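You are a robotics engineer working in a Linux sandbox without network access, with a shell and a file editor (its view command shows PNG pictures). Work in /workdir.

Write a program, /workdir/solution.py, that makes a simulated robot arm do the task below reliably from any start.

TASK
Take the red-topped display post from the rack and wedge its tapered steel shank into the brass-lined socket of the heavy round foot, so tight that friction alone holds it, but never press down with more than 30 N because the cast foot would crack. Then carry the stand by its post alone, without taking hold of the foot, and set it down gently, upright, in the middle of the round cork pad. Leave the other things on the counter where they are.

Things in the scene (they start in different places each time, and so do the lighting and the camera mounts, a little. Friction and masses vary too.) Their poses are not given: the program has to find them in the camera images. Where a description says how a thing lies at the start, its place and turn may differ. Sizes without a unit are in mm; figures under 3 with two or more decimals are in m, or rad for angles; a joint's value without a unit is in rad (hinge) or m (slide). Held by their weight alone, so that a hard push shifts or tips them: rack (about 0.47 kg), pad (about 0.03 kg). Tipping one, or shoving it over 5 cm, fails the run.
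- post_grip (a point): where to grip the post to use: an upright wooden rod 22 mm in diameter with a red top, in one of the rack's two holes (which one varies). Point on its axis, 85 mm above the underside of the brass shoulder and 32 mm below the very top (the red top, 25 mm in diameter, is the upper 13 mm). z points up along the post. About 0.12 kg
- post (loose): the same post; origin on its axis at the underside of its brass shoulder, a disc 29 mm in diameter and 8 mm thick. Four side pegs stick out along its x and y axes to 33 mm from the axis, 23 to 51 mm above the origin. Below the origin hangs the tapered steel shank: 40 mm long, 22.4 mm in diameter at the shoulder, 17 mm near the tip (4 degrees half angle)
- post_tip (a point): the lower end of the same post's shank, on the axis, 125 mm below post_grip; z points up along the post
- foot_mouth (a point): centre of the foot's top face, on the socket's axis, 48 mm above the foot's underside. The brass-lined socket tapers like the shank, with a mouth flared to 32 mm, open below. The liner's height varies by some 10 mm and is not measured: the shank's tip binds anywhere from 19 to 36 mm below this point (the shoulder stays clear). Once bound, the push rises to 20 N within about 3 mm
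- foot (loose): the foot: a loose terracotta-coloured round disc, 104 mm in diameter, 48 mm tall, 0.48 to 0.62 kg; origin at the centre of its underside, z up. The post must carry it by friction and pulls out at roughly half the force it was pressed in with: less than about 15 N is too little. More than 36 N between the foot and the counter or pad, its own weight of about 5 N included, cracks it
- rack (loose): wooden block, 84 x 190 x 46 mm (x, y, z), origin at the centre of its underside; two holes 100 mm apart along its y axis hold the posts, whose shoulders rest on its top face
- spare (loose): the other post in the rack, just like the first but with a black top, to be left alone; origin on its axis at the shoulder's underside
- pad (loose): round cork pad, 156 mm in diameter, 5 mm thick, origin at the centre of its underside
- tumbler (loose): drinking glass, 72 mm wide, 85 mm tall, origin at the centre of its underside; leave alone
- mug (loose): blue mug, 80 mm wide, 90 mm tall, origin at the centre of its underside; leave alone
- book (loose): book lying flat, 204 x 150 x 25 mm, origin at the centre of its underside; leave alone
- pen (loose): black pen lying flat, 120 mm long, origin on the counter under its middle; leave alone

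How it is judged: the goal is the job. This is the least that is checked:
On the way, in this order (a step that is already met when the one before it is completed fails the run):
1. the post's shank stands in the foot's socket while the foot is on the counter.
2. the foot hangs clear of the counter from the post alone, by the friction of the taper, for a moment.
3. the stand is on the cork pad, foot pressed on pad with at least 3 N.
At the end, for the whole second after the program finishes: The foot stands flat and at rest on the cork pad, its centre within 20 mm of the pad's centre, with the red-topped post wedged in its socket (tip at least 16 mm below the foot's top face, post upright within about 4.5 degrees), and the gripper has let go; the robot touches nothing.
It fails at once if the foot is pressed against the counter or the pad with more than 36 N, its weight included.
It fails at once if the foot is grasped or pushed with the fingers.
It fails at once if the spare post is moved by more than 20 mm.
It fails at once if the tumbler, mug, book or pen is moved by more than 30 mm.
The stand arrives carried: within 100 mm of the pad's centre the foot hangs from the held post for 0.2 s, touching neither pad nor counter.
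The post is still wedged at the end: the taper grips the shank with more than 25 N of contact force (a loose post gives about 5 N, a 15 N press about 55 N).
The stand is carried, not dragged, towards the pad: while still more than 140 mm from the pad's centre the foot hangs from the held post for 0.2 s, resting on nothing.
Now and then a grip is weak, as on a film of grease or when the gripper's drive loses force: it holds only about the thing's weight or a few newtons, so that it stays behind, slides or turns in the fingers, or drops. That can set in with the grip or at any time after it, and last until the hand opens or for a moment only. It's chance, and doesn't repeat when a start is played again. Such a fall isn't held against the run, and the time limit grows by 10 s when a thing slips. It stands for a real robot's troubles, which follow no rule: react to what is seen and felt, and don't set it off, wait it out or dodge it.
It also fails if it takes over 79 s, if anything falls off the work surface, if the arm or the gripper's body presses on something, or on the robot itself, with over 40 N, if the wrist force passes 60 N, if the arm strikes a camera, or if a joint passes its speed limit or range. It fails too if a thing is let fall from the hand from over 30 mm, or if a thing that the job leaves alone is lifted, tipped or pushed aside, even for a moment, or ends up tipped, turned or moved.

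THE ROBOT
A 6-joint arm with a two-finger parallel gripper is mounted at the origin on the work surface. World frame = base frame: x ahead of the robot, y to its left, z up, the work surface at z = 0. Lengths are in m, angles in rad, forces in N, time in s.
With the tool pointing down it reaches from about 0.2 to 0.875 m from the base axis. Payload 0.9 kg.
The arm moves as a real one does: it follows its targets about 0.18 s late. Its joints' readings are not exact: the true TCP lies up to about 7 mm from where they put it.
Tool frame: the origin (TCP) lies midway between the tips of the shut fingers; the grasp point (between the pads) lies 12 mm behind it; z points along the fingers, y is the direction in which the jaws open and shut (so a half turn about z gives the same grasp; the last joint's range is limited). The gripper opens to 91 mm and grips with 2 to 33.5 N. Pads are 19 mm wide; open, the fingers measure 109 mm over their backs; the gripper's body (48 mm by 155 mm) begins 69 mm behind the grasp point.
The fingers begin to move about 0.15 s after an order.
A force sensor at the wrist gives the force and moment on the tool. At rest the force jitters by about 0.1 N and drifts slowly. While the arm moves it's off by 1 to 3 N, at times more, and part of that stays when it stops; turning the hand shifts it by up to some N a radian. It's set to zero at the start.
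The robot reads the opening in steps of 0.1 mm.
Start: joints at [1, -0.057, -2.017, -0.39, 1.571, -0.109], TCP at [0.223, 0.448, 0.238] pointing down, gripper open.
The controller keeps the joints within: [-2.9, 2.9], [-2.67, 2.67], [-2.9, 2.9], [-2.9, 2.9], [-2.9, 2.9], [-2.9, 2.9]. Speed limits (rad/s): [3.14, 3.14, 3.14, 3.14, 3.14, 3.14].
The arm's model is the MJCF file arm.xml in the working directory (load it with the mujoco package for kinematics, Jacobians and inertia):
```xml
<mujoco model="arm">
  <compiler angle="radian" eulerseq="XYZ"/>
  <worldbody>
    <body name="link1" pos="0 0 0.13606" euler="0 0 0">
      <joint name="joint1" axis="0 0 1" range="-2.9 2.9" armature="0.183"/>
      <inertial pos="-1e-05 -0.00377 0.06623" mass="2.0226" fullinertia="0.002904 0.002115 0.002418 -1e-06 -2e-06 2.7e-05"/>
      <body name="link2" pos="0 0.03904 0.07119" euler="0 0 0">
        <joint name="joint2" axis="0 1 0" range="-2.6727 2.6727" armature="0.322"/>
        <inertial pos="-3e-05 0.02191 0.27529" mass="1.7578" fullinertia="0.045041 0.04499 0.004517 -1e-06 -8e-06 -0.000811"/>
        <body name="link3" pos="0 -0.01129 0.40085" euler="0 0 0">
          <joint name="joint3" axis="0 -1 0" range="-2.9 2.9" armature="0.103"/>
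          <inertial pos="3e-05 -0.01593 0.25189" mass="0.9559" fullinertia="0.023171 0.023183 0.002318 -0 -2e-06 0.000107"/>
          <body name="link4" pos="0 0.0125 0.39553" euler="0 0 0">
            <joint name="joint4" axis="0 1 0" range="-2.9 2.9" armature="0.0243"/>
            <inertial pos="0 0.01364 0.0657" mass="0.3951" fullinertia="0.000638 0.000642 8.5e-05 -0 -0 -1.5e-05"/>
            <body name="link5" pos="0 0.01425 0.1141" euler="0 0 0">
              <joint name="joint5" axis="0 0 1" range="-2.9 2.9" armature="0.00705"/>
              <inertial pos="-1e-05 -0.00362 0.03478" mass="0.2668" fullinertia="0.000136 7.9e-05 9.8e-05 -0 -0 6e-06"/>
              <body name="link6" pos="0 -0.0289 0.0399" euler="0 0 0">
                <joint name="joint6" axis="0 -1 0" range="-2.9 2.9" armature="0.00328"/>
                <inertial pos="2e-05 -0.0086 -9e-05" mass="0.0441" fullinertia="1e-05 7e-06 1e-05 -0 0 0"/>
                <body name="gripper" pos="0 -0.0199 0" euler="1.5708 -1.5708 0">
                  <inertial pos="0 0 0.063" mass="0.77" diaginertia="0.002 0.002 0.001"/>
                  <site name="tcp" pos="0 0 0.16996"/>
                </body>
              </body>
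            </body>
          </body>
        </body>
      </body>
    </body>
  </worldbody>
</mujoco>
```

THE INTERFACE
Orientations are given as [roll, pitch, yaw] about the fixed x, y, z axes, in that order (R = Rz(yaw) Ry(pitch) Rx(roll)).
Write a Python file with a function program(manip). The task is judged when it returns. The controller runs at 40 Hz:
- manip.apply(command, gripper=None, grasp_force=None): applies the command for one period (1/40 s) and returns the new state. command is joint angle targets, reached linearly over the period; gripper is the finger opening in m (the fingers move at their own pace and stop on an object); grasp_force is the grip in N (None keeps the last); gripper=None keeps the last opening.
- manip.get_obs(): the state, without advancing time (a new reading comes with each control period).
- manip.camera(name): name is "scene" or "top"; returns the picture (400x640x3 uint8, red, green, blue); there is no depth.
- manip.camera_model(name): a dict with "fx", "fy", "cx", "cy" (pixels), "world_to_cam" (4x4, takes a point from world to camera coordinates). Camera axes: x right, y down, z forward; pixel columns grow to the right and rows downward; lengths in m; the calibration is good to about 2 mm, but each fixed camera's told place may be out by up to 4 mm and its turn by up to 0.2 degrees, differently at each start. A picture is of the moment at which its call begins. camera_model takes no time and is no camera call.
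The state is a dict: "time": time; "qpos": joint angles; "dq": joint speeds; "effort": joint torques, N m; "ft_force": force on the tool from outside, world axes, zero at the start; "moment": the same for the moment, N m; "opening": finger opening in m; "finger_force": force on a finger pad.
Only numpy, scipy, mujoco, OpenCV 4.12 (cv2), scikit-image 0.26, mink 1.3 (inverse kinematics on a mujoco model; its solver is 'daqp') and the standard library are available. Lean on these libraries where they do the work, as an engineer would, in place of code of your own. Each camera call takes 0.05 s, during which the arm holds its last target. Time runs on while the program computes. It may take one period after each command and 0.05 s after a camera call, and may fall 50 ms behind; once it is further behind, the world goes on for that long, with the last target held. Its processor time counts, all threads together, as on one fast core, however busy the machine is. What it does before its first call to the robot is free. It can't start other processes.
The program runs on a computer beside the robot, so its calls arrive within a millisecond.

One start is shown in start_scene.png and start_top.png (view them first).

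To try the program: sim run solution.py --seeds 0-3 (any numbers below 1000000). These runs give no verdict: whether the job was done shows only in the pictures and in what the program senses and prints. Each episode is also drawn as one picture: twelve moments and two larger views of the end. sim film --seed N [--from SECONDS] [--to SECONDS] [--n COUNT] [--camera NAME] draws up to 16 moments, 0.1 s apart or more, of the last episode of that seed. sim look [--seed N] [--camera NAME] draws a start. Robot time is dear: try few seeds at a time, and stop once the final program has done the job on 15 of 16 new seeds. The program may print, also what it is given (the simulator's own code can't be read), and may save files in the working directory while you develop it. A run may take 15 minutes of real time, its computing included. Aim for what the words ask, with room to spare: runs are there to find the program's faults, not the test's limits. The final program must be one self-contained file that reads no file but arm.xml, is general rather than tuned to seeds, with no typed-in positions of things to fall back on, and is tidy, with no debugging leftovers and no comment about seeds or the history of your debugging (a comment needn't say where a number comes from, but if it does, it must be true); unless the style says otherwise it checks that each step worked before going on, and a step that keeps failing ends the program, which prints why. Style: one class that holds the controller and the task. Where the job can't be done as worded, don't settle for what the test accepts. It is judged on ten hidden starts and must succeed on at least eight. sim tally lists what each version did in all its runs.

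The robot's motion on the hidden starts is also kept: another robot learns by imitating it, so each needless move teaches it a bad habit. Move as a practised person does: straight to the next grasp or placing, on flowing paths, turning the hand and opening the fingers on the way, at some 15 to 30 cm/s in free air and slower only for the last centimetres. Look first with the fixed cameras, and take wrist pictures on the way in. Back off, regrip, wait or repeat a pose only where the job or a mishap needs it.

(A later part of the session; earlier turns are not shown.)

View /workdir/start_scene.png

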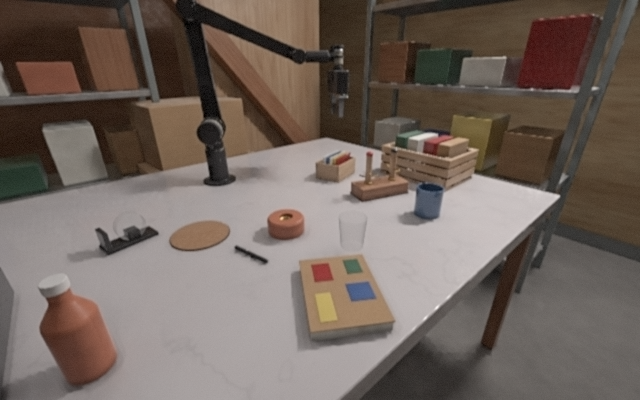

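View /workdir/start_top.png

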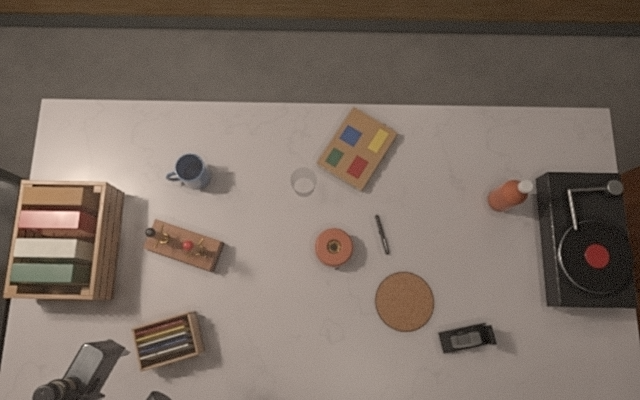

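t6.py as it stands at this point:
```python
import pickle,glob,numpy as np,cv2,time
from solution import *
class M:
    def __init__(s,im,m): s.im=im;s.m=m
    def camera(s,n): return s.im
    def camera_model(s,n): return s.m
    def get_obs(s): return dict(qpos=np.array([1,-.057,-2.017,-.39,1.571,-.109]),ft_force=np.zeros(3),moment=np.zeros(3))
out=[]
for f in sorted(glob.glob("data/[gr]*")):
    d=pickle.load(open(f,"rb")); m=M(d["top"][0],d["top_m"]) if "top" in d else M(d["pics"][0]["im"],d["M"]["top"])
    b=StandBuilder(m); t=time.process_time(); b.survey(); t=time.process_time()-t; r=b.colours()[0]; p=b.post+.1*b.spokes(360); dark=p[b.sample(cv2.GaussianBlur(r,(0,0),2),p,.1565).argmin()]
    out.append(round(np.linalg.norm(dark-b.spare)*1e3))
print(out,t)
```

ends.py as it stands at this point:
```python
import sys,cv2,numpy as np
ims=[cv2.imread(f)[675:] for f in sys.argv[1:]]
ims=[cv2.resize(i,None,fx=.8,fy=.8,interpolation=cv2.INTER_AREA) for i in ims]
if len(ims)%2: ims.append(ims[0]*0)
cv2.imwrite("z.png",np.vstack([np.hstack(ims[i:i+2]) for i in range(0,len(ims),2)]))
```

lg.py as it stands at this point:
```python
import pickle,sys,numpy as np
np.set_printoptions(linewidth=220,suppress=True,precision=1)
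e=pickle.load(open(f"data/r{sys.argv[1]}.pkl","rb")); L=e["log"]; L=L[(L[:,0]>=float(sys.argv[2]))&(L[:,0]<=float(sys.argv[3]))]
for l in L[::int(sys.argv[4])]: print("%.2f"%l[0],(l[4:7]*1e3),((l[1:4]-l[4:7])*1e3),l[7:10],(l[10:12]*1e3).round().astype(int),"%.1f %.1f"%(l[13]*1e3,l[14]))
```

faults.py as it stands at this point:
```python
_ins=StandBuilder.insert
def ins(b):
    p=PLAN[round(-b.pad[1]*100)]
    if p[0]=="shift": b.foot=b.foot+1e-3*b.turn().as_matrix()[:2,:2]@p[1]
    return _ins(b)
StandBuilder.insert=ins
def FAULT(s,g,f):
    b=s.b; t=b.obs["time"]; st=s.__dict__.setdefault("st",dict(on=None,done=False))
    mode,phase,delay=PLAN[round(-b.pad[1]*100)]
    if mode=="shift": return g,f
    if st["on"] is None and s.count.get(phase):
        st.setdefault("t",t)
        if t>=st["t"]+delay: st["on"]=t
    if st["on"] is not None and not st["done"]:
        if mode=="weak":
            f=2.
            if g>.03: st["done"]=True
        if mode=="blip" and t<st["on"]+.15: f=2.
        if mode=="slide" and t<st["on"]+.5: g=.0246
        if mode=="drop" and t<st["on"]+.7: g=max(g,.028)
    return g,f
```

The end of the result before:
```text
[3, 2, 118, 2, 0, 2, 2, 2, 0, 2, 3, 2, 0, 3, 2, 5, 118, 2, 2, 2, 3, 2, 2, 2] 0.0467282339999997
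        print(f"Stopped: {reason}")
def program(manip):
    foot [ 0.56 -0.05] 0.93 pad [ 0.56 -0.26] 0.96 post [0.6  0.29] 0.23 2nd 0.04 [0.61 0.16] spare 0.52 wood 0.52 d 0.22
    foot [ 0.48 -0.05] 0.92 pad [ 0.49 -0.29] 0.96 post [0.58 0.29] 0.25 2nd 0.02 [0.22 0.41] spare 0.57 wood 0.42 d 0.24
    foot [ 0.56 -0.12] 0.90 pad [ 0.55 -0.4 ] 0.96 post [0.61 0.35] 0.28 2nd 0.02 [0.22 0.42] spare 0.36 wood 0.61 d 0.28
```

```bash
cd /workdir; cat >> t6.py <<'E'
d=pickle.load(open("data/g10.pkl","rb")); b=StandBuilder(M(d["top"][0],d["top_m"])); b.survey(); u=b.lens@np.r_[b.spare,.1565,1]; print("spare px",u[:2]/u[2])
E
python3 t6.py; sim run solution.py --seeds 200-207
```

```text
[3, 2, 118, 2, 0, 2, 2, 2, 0, 2, 3, 2, 0, 3, 2, 5, 118, 2, 2, 2, 3, 2, 2, 2] 0.04559670399999982
spare px [253.62203366 193.66437953]
seed 200: ran (14.35 s)
  peaks (forces smoothed over 0.04 s; joint_speed as a share of its limit): {'wrist_N': 21.58, 'joint_speed': 0.18}
seed 201: ran (14.6 s)
  peaks (forces smoothed over 0.04 s; joint_speed as a share of its limit): {'wrist_N': 21.2, 'joint_speed': 0.17}
seed 202: ran (13.97 s)
  peaks (forces smoothed over 0.04 s; joint_speed as a share of its limit): {'wrist_N': 21.41, 'joint_speed': 0.22}
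seed 203: ran (13.92 s)
  peaks (forces smoothed over 0.04 s; joint_speed as a share of its limit): {'wrist_N': 21.51, 'joint_speed': 0.16}
seed 204: ran (14.85 s)
  peaks (forces smoothed over 0.04 s; joint_speed as a share of its limit): {'wrist_N': 21.37, 'joint_speed': 0.17}
seed 205: ran (13.92 s)
  peaks (forces smoothed over 0.04 s; joint_speed as a share of its limit): {'wrist_N': 21.72, 'joint_speed': 0.18}
seed 206: ran (14.37 s)
  peaks (forces smoothed over 0.04 s; joint_speed as a share of its limit): {'wrist_N': 21.53, 'joint_speed': 0.18}
seed 207: ran (15.3 s)
  peaks (forces smoothed over 0.04 s; joint_speed as a share of its limit): {'wrist_N': 21.53, 'joint_speed': 0.23}
seed 200 drawn, picture: /workdir/pics/film_97_200.png
seed 201 drawn, picture: /workdir/pics/film_97_201.png
seed 202 drawn, picture: /workdir/pics/film_97_202.png
seed 203 drawn, picture: /workdir/pics/film_97_203.png
seed 204 drawn, picture: /workdir/pics/film_97_204.png
seed 205 drawn, picture: /workdir/pics/film_97_205.png
seed 206 drawn, picture: /workdir/pics/film_97_206.png
seed 207 drawn, picture: /workdir/pics/film_97_207.png
8 run
```

```bash
cd /workdir; python3 ends.py pics/film_97_*.png
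```

View /workdir/z.png

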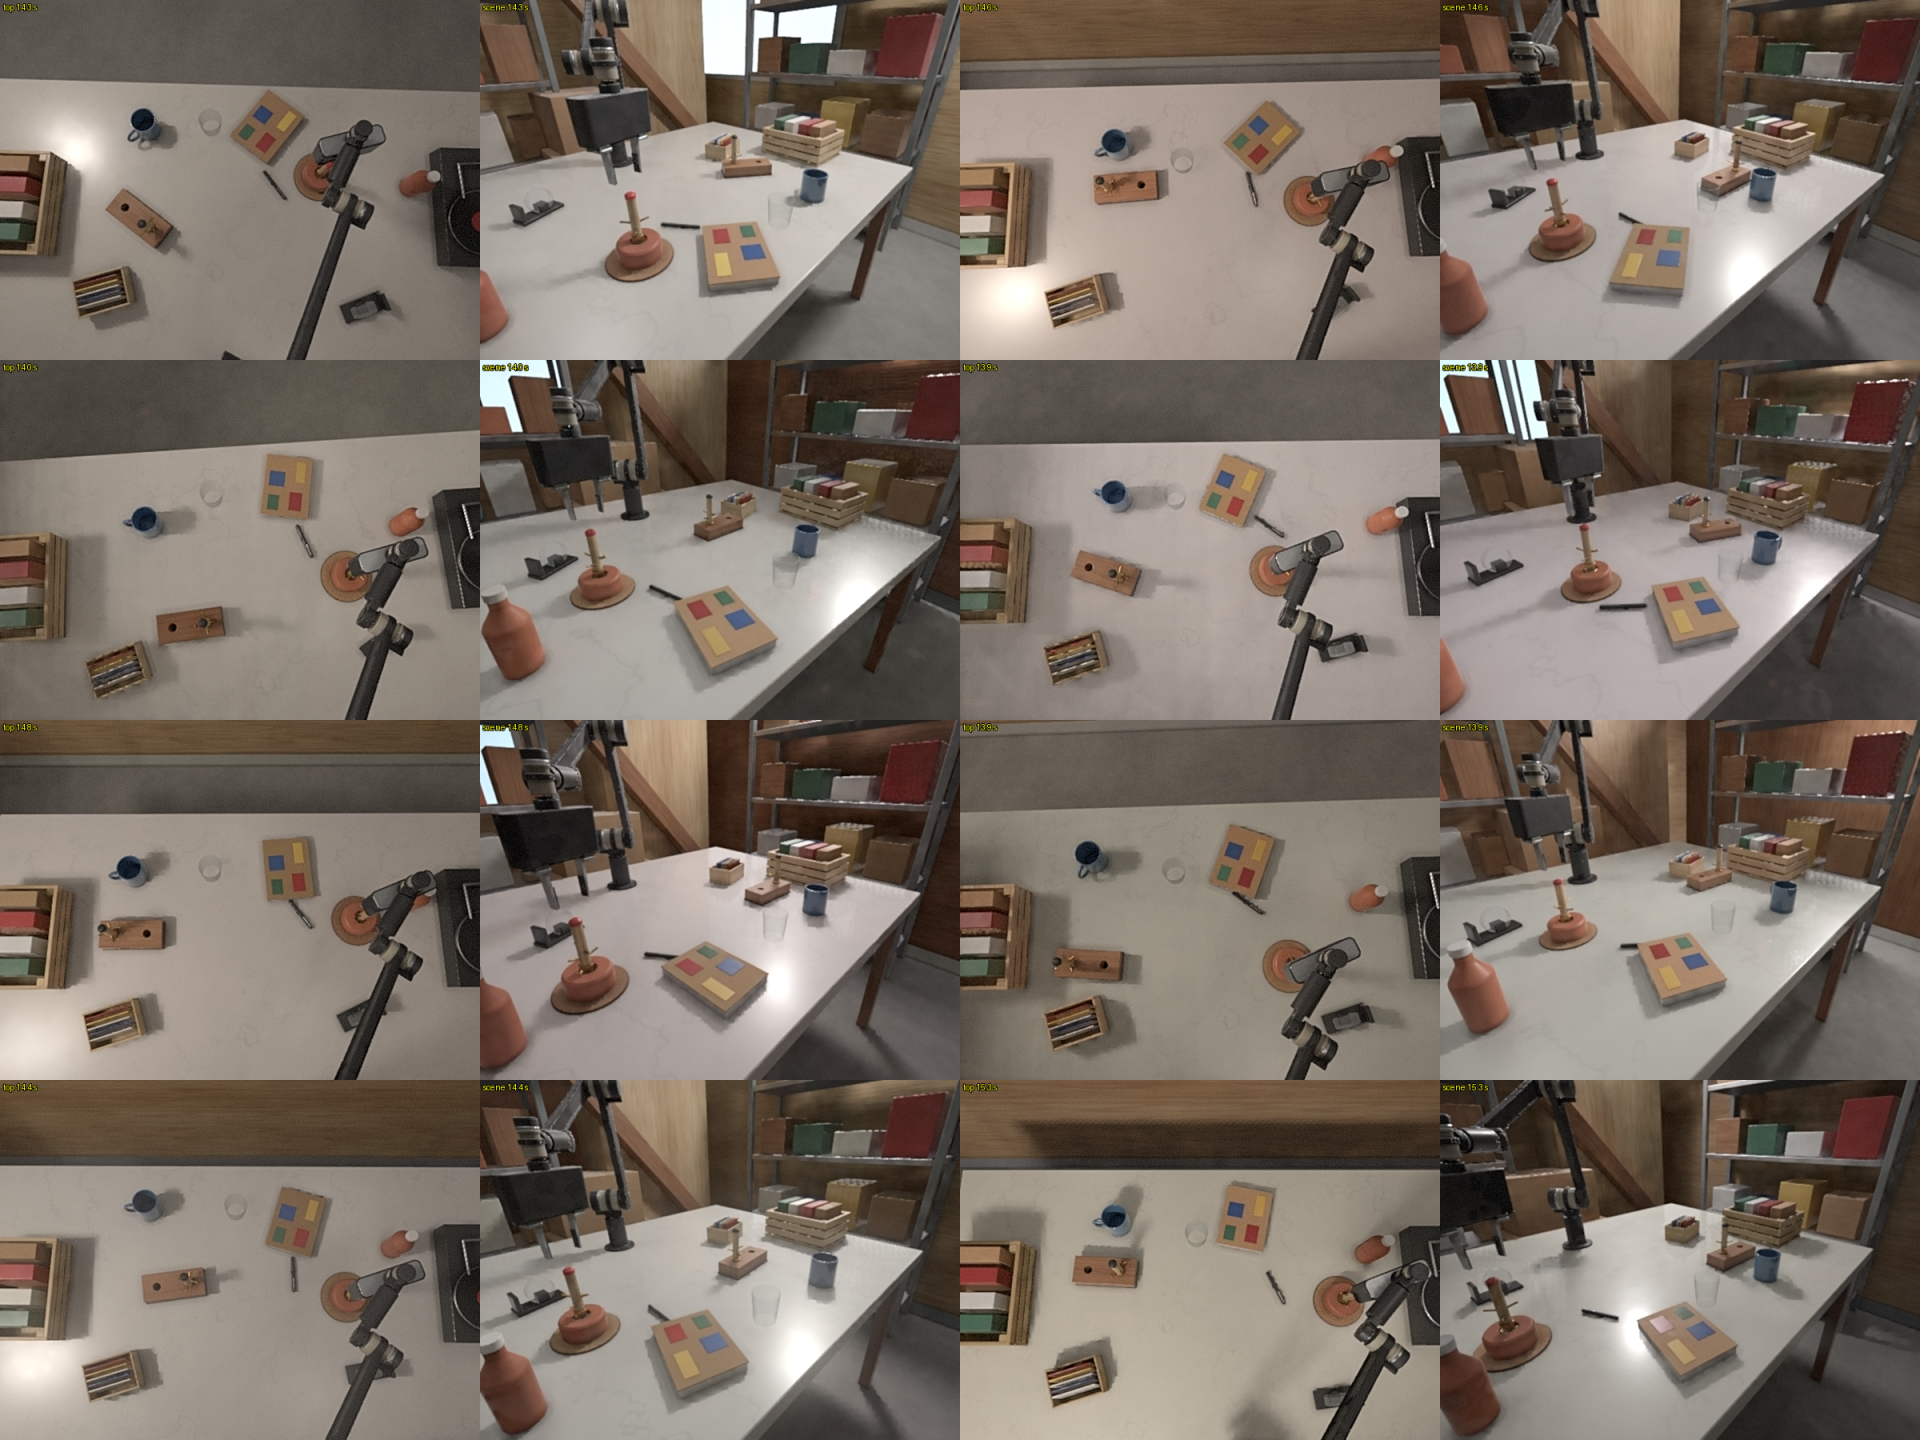

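```bash
cd /workdir; sim run solution.py --seeds 208-215 | tee out.txt; python3 ends.py $(grep -o '/workdir/pics/film[0-9_]*.png' out.txt); cat solution.py devtail.py faults.py > dev.py; echo 'PLAN={45:("weak","carry",1.0),31:("shift",(0,5.5),0)}' >> dev.py; sim run dev.py --seeds 5-6; sim tally | tail -5
```

View /workdir/z.png

```text
seed 208: ran (14.65 s)
  peaks (forces smoothed over 0.04 s; joint_speed as a share of its limit): {'wrist_N': 21.51, 'joint_speed': 0.17}
seed 209: ran (14.47 s)
  peaks (forces smoothed over 0.04 s; joint_speed as a share of its limit): {'wrist_N': 21.56, 'joint_speed': 0.19}
seed 210: ran (15.22 s)
  peaks (forces smoothed over 0.04 s; joint_speed as a share of its limit): {'wrist_N': 21.59, 'joint_speed': 0.23}
seed 211: ran (13.5 s)
  peaks (forces smoothed over 0.04 s; joint_speed as a share of its limit): {'wrist_N': 21.38, 'joint_speed': 0.18}
seed 212: ran (13.62 s)
  peaks (forces smoothed over 0.04 s; joint_speed as a share of its limit): {'wrist_N': 21.59, 'joint_speed': 0.17}
seed 213: ran (14.02 s)
  peaks (forces smoothed over 0.04 s; joint_speed as a share of its limit): {'wrist_N': 21.64, 'joint_speed': 0.17}
seed 214: ran (13.75 s)
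  peaks (forces smoothed over 0.04 s; joint_speed as a share of its limit): {'wrist_N': 21.27, 'joint_speed': 0.17}
seed 215: ran (14.25 s)
  peaks (forces smoothed over 0.04 s; joint_speed as a share of its limit): {'wrist_N': 21.77, 'joint_speed': 0.16}
seed 208 drawn, picture: /workdir/pics/film_105_208.png
seed 209 drawn, picture: /workdir/pics/film_105_209.png
seed 210 drawn, picture: /workdir/pics/film_105_210.png
seed 211 drawn, picture: /workdir/pics/film_105_211.png
seed 212 drawn, picture: /workdir/pics/film_105_212.png
seed 213 drawn, picture: /workdir/pics/film_105_213.png
seed 214 drawn, picture: /workdir/pics/film_105_214.png
seed 215 drawn, picture: /workdir/pics/film_105_215.png
8 run
seed 5: ran (16.3 s)
  peaks (forces smoothed over 0.04 s; joint_speed as a share of its limit): {'wrist_N': 21.43, 'joint_speed': 0.2}
  printed:
    9.4 s: the foot's weight went from the hand
    Traceback (most recent call last):
      File "/workdir/dev.py", line 556, in program
        try: b.run()
             ~~~~~^^
      File "/workdir/dev.py", line 516, in run
        step = step()
      File "/workdir/dev.py", line 541, in w
        t=b.obs["time"]; s.phase=n; s.t0=t; s.count[n]=s.count.get(n,0)+1; i=len(out); out.append(""); r=f(*a,**k); s.ev.append((n,t,b.obs["time"]))
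                                                                                                         ~^^^^^^^^
      File "/workdir/dev.py", line 499, in look_again
        return self.insert(slipped=True)
               ~~~~~~~~~~~^^^^^^^^^^^^^^
      File "/workdir/dev.py", line 541, in w
        t=b.obs["time"]; s.phase=n; s.t0=t; s.count[n]=s.count.get(n,0)+1; i=len(out); out.append(""); r=f(*a,**k); s.ev.append((n,t,b.obs["time"]))
                                                                                                         ~^^^^^^^^
    TypeError: ins() got an unexpected keyword argument 'slipped'
    
    weak drive 9.375 15.0 224
    r472449 grasp[0.0] sight_hand[2.0]0.000[-0.8  3.4] insert[4.6] sight_hand[4.6]0.000[-0.8  3.9] enter[4.6]True z131 F[ 0.07 -0.21] moved[ 0.2 -0.2] feel_down[5.1]135 press[6.7]True F22.6 z128 lift[7.9]True W6.4 carry[8.3] weigh[9.4]  
seed 6: ran (19.37 s)
  peaks (forces smoothed over 0.04 s; joint_speed as a share of its limit): {'wrist_N': 21.48, 'joint_speed': 0.2}
  printed:
    weak drive 3.05 3.15 5
    r574306 grasp[0.0] sight_hand[1.8]0.000[-1.   3.4] insert[4.5] sight_hand[4.5]0.000[0.2 3. ] enter[4.5]False z157 F[-0.01 -0.  ] moved[-0.1 -0. ] feel_down[5.0]157 feel_down[6.0]157 feel_down[6.8]161 feel_down[7.7]158 feel_down[8.7]158 feel_down[9.6]137 regrip[10.9] open_hand[10.9] press[11.8]True F22.6 z128 lift[13.5]True W5.6 carry[13.9] set_down[15.5] open_hand[16.8]dz-1.8
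seed 5 drawn, picture: /workdir/pics/film_107_5.png
seed 6 drawn, picture: /workdir/pics/film_107_6.png
2 run
version 15, dev.py: 1 runs, on seeds 12; peak wrist force 22 N, highest fall 9 mm, largest shift of a thing to be left alone 0 mm
version 16, chk.py: 30 runs, on seeds 100-129; peak wrist force 0 N, highest fall 0 mm, largest shift of a thing to be left alone 0 mm
version 17, chk.py: 3 runs, on seeds 102,106,111; peak wrist force 0 N, highest fall 0 mm, largest shift of a thing to be left alone 0 mm
version 18, solution.py as it stands: 16 runs, on seeds 200-215; peak wrist force 22 N, highest fall 0 mm, largest shift of a thing to be left alone 0 mm
version 19, dev.py: 2 runs, on seeds 5-6; peak wrist force 22 N, highest fall 16 mm, largest shift of a thing to be left alone 0 mm
```

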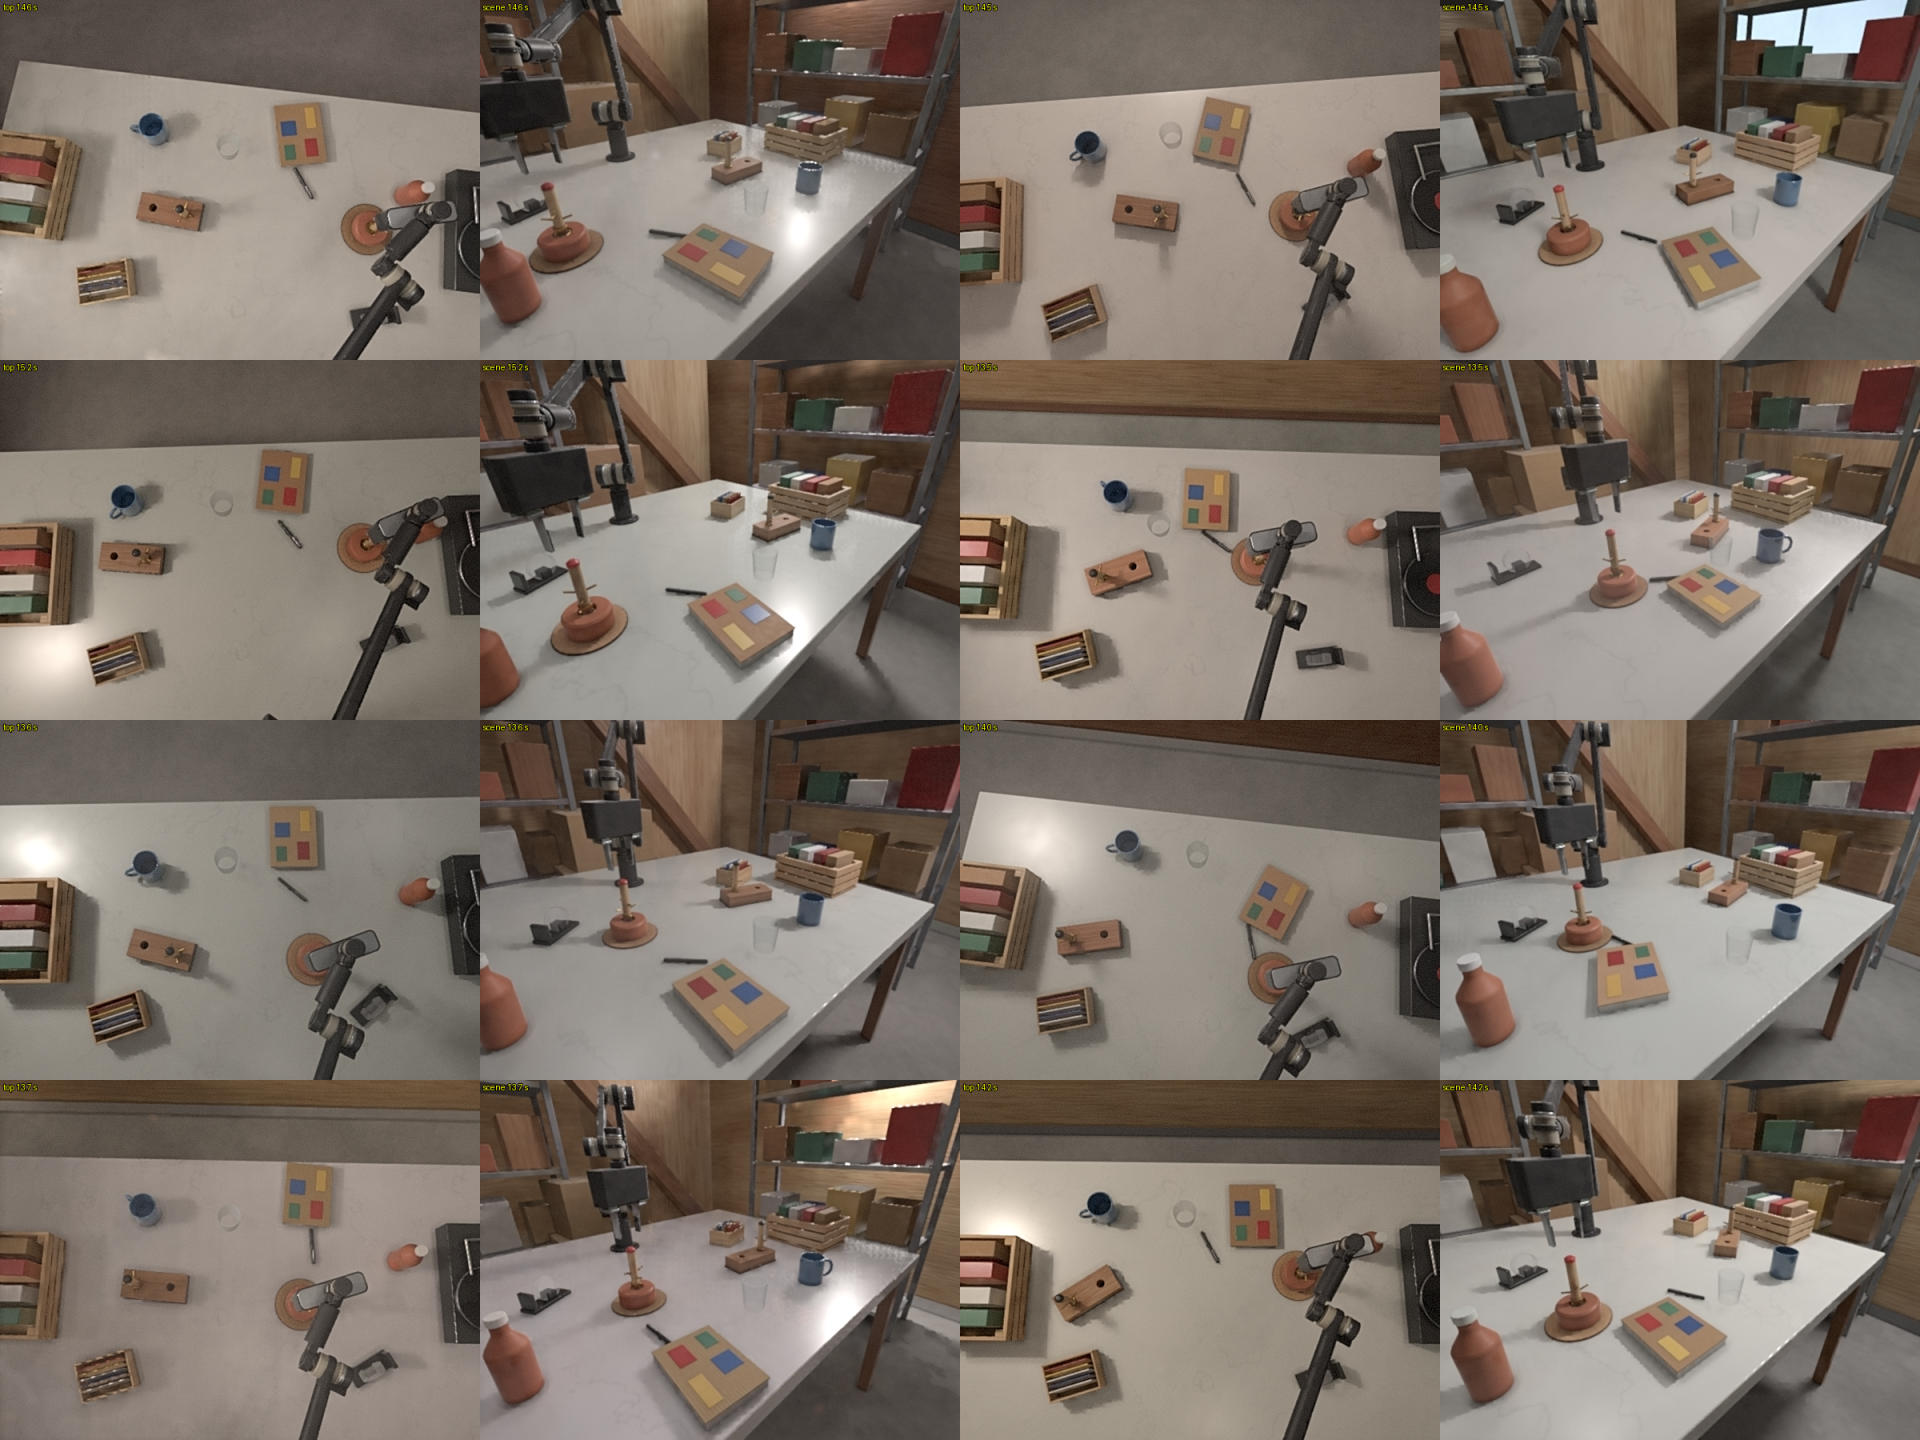

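```bash
cd /workdir; sed -i 's/def ins(b):/def ins(b,**k):/; s/return _ins(b)/return _ins(b,**k)/' dev.py; sim run dev.py --seeds 5-5 | tee out.txt; python3 ends.py $(grep -o '/workdir/pics/film[0-9_]*.png' out.txt) pics/film_107_6.png; sim tally | tail -12; mkdir -p dev && mv chk.py dev.py devtail.py e1*.py ends.py faults.py grab.py idk.py lg.py mont.py rig.py show.py t?.py tl vis.py zoom.py m_*.png out.txt data dev/; ls
```

View /workdir/z.png

```text
seed 5: ran (36.3 s)
  peaks (forces smoothed over 0.04 s; joint_speed as a share of its limit): {'wrist_N': 21.86, 'joint_speed': 0.2}
  printed:
    9.4 s: the foot's weight went from the hand
    20.4 s: the foot's weight went from the hand
    weak drive 9.375 27.925 600
    r472449 grasp[0.0] sight_hand[2.0]0.000[-0.8  3.4] insert[4.6] sight_hand[4.6]0.000[-0.8  3.9] enter[4.6]True z131 F[ 0.07 -0.21] moved[ 0.2 -0.2] feel_down[5.1]135 press[6.7]True F22.6 z128 lift[7.9]True W6.4 carry[8.3] weigh[9.4] look_again[10.8] insert[15.0] sight_hand[15.0]0.000[0.8 4.4] enter[15.0]True z140 F[0.07 0.05] moved[0.  0.1] feel_down[15.7]143 regrip[16.9] open_hand[16.9]dz0.3 press[17.8]True F23.0 z129 lift[19.5]True W6.7 carry[20.0] weigh[20.4] look_again[21.8] insert[25.8] sight_hand[25.8]0.000[0.9 3.9] enter[25.8]True z138 F[-0.05  0.12] moved[-0.1  0.2] feel_down[26.5]143 regrip[27.8] open_hand[27.8]dz-1.8 press[28.6]True F22.1 z127 lift[30.1]True W6.2 carry[30.6] set_down[32.5] open_hand[33.7]dz-1.6
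seed 5 drawn, picture: /workdir/pics/film_108_5.png
1 run
version 9, dev.py: 5 runs, on seeds 5-8,10; peak wrist force 22 N, highest fall 16 mm, largest shift of a thing to be left alone 24 mm
version 10, dev.py: 4 runs, on seeds 5-8; peak wrist force 22 N, highest fall 21 mm, largest shift of a thing to be left alone 11 mm
version 11, dev.py: 4 runs, on seeds 5-8; peak wrist force 21 N, highest fall 0 mm, largest shift of a thing to be left alone 0 mm
version 12, dev.py: 6 runs, on seeds 11-16; peak wrist force 22 N, highest fall 0 mm, largest shift of a thing to be left alone 13 mm
version 13, dev.py: 6 runs, on seeds 5-6,8,11-13; peak wrist force 22 N, highest fall 17 mm, largest shift of a thing to be left alone 3 mm
version 14, dev.py: 4 runs, on seeds 12-14,16; peak wrist force 22 N, highest fall 60 mm, largest shift of a thing to be left alone 28 mm
version 15, dev.py: 1 runs, on seeds 12; peak wrist force 22 N, highest fall 9 mm, largest shift of a thing to be left alone 0 mm
version 16, chk.py: 30 runs, on seeds 100-129; peak wrist force 0 N, highest fall 0 mm, largest shift of a thing to be left alone 0 mm
version 17, chk.py: 3 runs, on seeds 102,106,111; peak wrist force 0 N, highest fall 0 mm, largest shift of a thing to be left alone 0 mm
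version 18, solution.py as it stands: 16 runs, on seeds 200-215; peak wrist force 22 N, highest fall 0 mm, largest shift of a thing to be left alone 0 mm
version 19, dev.py: 2 runs, on seeds 5-6; peak wrist force 22 N, highest fall 16 mm, largest shift of a thing to be left alone 0 mm
version 20, dev.py: 1 runs, on seeds 5; peak wrist force 22 N, highest fall 20 mm, largest shift of a thing to be left alone 0 mm
arm.xml
dev
pics
solution.py
start_scene.png
start_top.png
z.png
```

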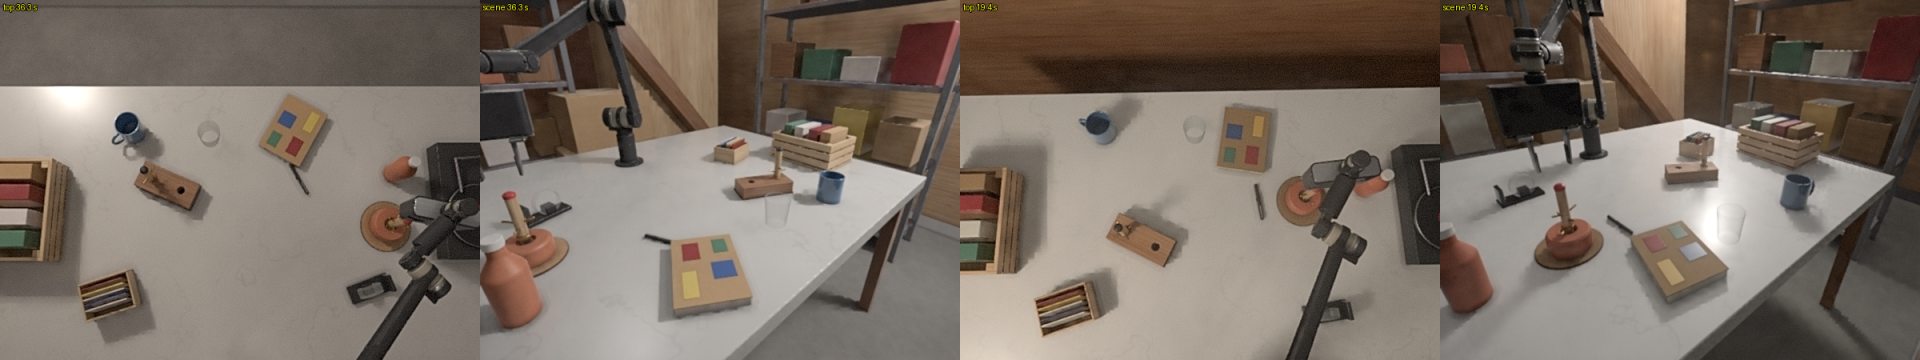

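```bash
cd /workdir/dev; python3 - <<'E'
import pickle,glob,numpy as np
for f in sorted(glob.glob("data/r*")):
    e=pickle.load(open(f,"rb")); L=e["log"]; ev=e["ev"]; t0=[v[2] for v in ev if v[0]=="grasp"][0]; t1=t0+2.0
    W=L[(L[:,0]>t0)&(L[:,0]<t1)]; m=np.linalg.norm(W[:,10:12]-W[0,10:12],axis=1); i=m.argmax()
    print(f,"%.2f Nm at t=%.2f z=%.0f"%(m[i],W[i,0],W[i,6]*1e3),{k:v.round(3) for k,v in e["things"].items()})
E
python3 lg.py 623320 2.5 4.9 3
```

View /workdir/pics/film_45_15.png

```text
data/r410174.pkl 0.31 Nm at t=3.38 z=146 {'foot': array([0.619, 0.003]), 'pad': array([ 0.411, -0.174]), 'post': array([0.514, 0.204]), 'spare': array([0.518, 0.304])}
data/r469420.pkl 0.24 Nm at t=4.65 z=220 {'foot': array([ 0.454, -0.02 ]), 'pad': array([ 0.469, -0.42 ]), 'post': array([0.541, 0.216]), 'spare': array([0.541, 0.116])}
data/r472449.pkl 0.14 Nm at t=4.40 z=216 {'foot': array([ 0.567, -0.125]), 'pad': array([ 0.473, -0.449]), 'post': array([0.585, 0.196]), 'spare': array([0.622, 0.289])}
data/r481296.pkl 0.30 Nm at t=3.23 z=156 {'foot': array([0.432, 0.041]), 'pad': array([ 0.481, -0.296]), 'post': array([0.54 , 0.381]), 'spare': array([0.548, 0.48 ])}
data/r503344.pkl 0.27 Nm at t=3.65 z=156 {'foot': array([ 0.505, -0.348]), 'pad': array([ 0.504, -0.345]), 'post': array([0.639, 0.291]), 'spare': array([0.726, 0.241])}
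data/r508265.pkl 0.17 Nm at t=3.42 z=151 {'foot': array([0.602, 0.068]), 'pad': array([ 0.508, -0.266]), 'post': array([0.552, 0.245]), 'spare': array([0.498, 0.161])}
data/r512404.pkl 0.59 Nm at t=3.00 z=155 {'foot': array([ 0.584, -0.054]), 'pad': array([ 0.512, -0.404]), 'post': array([0.46 , 0.339]), 'spare': array([0.455, 0.438])}
data/r532165.pkl 0.15 Nm at t=3.65 z=223 {'foot': array([0.462, 0.111]), 'pad': array([ 0.533, -0.166]), 'post': array([0.513, 0.442]), 'spare': array([0.515, 0.342])}
data/r539319.pkl 0.30 Nm at t=2.98 z=156 {'foot': array([ 0.52 , -0.222]), 'pad': array([ 0.539, -0.32 ]), 'post': array([0.466, 0.389]), 'spare': array([0.423, 0.479])}
data/r553312.pkl 0.12 Nm at t=4.62 z=209 {'foot': array([0.471, 0.125]), 'pad': array([ 0.554, -0.313]), 'post': array([0.626, 0.135]), 'spare': array([0.59 , 0.228])}
data/r574306.pkl 0.24 Nm at t=3.50 z=178 {'foot': array([ 0.48 , -0.062]), 'pad': array([ 0.575, -0.306]), 'post': array([0.438, 0.148]), 'spare': array([0.485, 0.237])}
data/r623320.pkl 0.40 Nm at t=3.00 z=146 {'foot': array([ 0.592, -0.094]), 'pad': array([ 0.624, -0.32 ]), 'post': array([0.481, 0.358]), 'spare': array([0.524, 0.448])}
2.50 [484.9 352.2 119.6] [-0.2 -0.1 -0.6] [ 1.4 -1.9  0.4] [45 28] 29.2 0.0
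2.58 [484.8 352.4 119.5] [-0.1 -0.3 -0.3] [ 1.5 -2.   0.4] [57 33] 22.6 33.5
2.65 [484.7 352.5 119.5] [-0.  -0.5  3. ] [ 1.4 -1.9  0.2] [ 7 40] 22.6 33.5
2.73 [484.3 352.4 119.5] [ 0.6 -1.  10.1] [ 1.6 -1.4  0.5] [62 -8] 22.9 18.8
2.80 [482.5 352.1 120.8] [ 2.8 -2.7 19.6] [ 1.  -1.7 -1.9] [53 27] 22.8 33.5
2.88 [482.  351.4 126.6] [ 4.6 -7.2 27.7] [ 1.2 -1.5 -2.1] [63 31] 22.6 33.5
2.95 [483.  349.7 137.3] [  5.9 -14.7  31.1] [ 1.2 -0.6 -1.5] [333  50] 22.6 33.5
3.02 [484.5 345.3 150. ] [  7.6 -23.6  31.3] [ 1.1 -0.3 -0.8] [450  99] 22.6 33.5
3.10 [487.2 336.6 163. ] [  9.1 -31.9  29.4] [ 1.8 -1.4 -0.5] [51 24] 22.6 33.5
3.17 [490.6 324.2 175.4] [ 10.2 -37.9  25.6] [ 1.3 -2.  -1. ] [93 50] 22.6 33.5
3.25 [494.8 309.  186.5] [ 10.8 -42.1  21. ] [ 1.  -1.1 -1.1] [65 35] 22.6 33.5
3.33 [500.  292.2 196.7] [ 10.4 -44.9  15.7] [ 1.1 -1.8 -0.1] [75 26] 22.6 33.5
3.40 [505.1 273.8 204.6] [ 10.1 -46.5  11.6] [ 1.3 -1.7 -0.3] [66 23] 22.6 33.5
3.48 [510.  254.5 210.2] [ 10.3 -47.4   8.7] [ 1.1 -1.  -0.6] [47 30] 22.6 33.5
3.55 [514.9 234.8 214.5] [ 10.3 -47.8   6.3] [ 0.7 -1.1 -1.2] [43 35] 22.6 33.5
3.62 [519.8 214.8 217.7] [ 10.3 -48.1   4.4] [ 0.9 -1.6 -0.3] [44 25] 22.6 33.5
3.70 [524.8 194.6 219.9] [ 10.3 -48.2   2.8] [ 0.2 -1.3 -0.6] [40 27] 22.6 33.5
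3.77 [529.9 174.2 221.5] [ 10.2 -48.    1.5] [ 0.7 -1.7 -1. ] [42 21] 22.6 33.5
3.85 [534.9 153.6 222.4] [ 10.1 -47.7   0.5] [ 0.9 -1.5 -1.8] [38 43] 22.6 33.5
3.92 [539.9 133.  222.9] [ 10.1 -47.4  -0.2] [ 1.4 -1.7 -0.4] [48 27] 22.6 33.5
4.00 [544.4 112.4 222.8] [ 10.6 -47.1  -0.6] [ 1.5 -1.9 -0.9] [44 22] 22.6 33.5
4.08 [548.7  92.  222.5] [ 11.2 -47.   -1. ] [ 1.2 -1.3 -1. ] [38 38] 22.6 33.5
4.15 [553.4  71.7 222.1] [ 11.5 -47.   -1.6] [ 1.3 -1.9 -0.8] [46 26] 22.6 33.5
4.22 [558.1  51.6 221.3] [ 11.8 -47.1  -2.3] [ 1.1 -1.2 -1.5] [40 35] 22.6 33.5
4.30 [563.   31.5 220.4] [ 11.8 -47.2  -3.2] [ 0.9 -2.1 -0.5] [56 31] 22.6 33.5
4.38 [568.   11.4 219.1] [ 11.8 -47.3  -4.4] [ 1.7 -1.9 -0.8] [39 33] 22.6 33.5
4.45 [573.1  -8.6 217.3] [ 11.7 -47.2  -6.2] [ 1.8 -2.  -1.1] [46 28] 22.6 33.5
4.53 [578.  -28.7 214.8] [ 11.  -44.8  -8.4] [ 1.8 -2.2 -0.9] [40 28] 22.6 33.5
4.60 [582.7 -48.7 211.5] [  9.6 -38.3 -10.6] [ 1.5 -2.  -0.2] [36 13] 22.6 33.5
4.67 [586.6 -67.1 207.2] [  7.8 -28.5 -12.7] [ 1.7 -2.6 -0.3] [ 4 21] 22.6 33.5
4.75 [589.8 -80.8 201.9] [  5.5 -18.5 -13.9] [ 2.3 -2.1 -1.1] [-29  16] 22.6 33.5
4.88 [593.2 -93.9 192.2] [ 1.8 -5.7 -8.2] [ 2.3 -2.5 -1.1] [-2 21] 22.6 33.5
```

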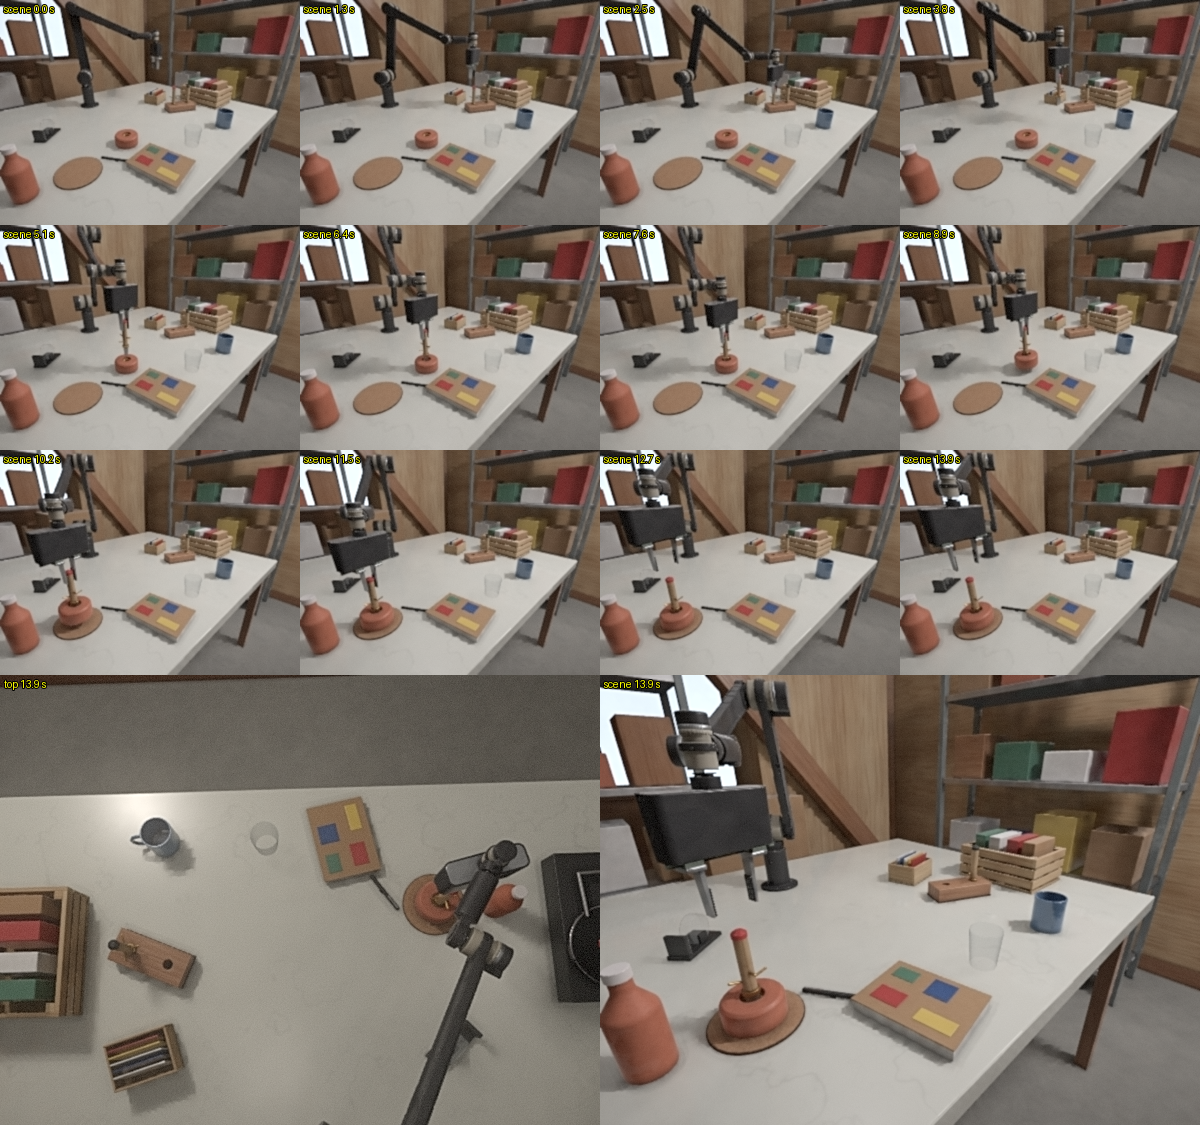

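```bash
cd /workdir; rm -f z.png; sim run solution.py --seeds 15-15; sim run solution.py --seeds 11-11; sim tally | grep "as it stands"; python3 dev/ends.py $(ls -t pics/film_*_15.png | head -1) $(ls -t pics/film_*_11.png | head -1); mv z.png dev/
```

View /workdir/dev/z.png

```text
seed 15: ran (14.12 s)
  peaks (forces smoothed over 0.04 s; joint_speed as a share of its limit): {'wrist_N': 20.86, 'joint_speed': 0.16}
seed 15 drawn, picture: /workdir/pics/film_109_15.png
1 run
seed 11: ran (14.32 s)
  peaks (forces smoothed over 0.04 s; joint_speed as a share of its limit): {'wrist_N': 20.81, 'joint_speed': 0.16}
seed 11 drawn, picture: /workdir/pics/film_110_11.png
1 run
version 18, solution.py as it stands: 18 runs, on seeds 11,15,200-215; peak wrist force 22 N, highest fall 0 mm, largest shift of a thing to be left alone 0 mm
```

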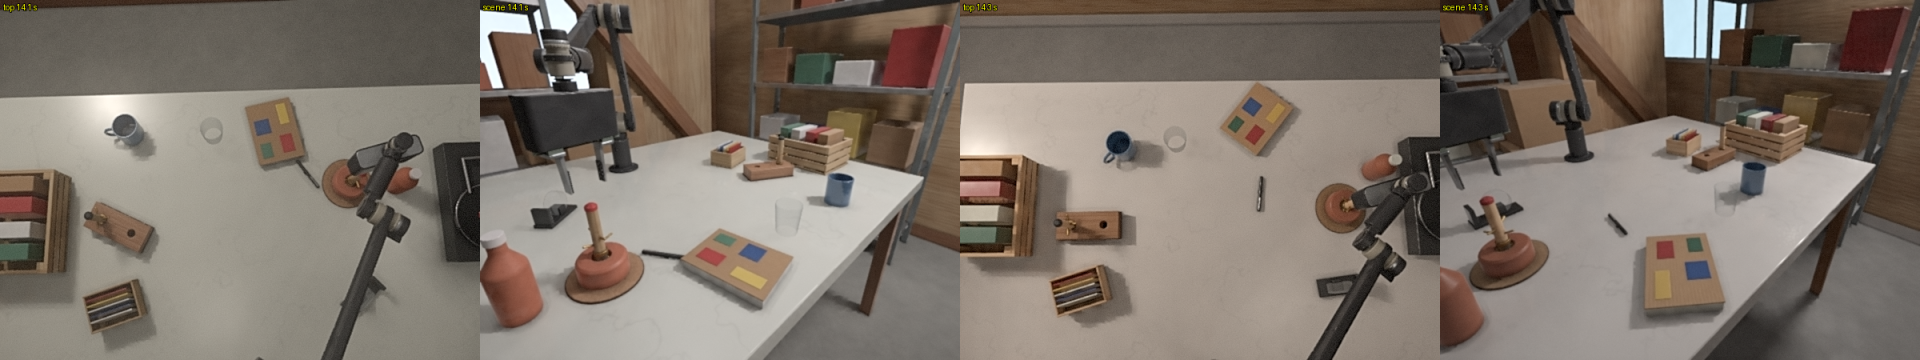

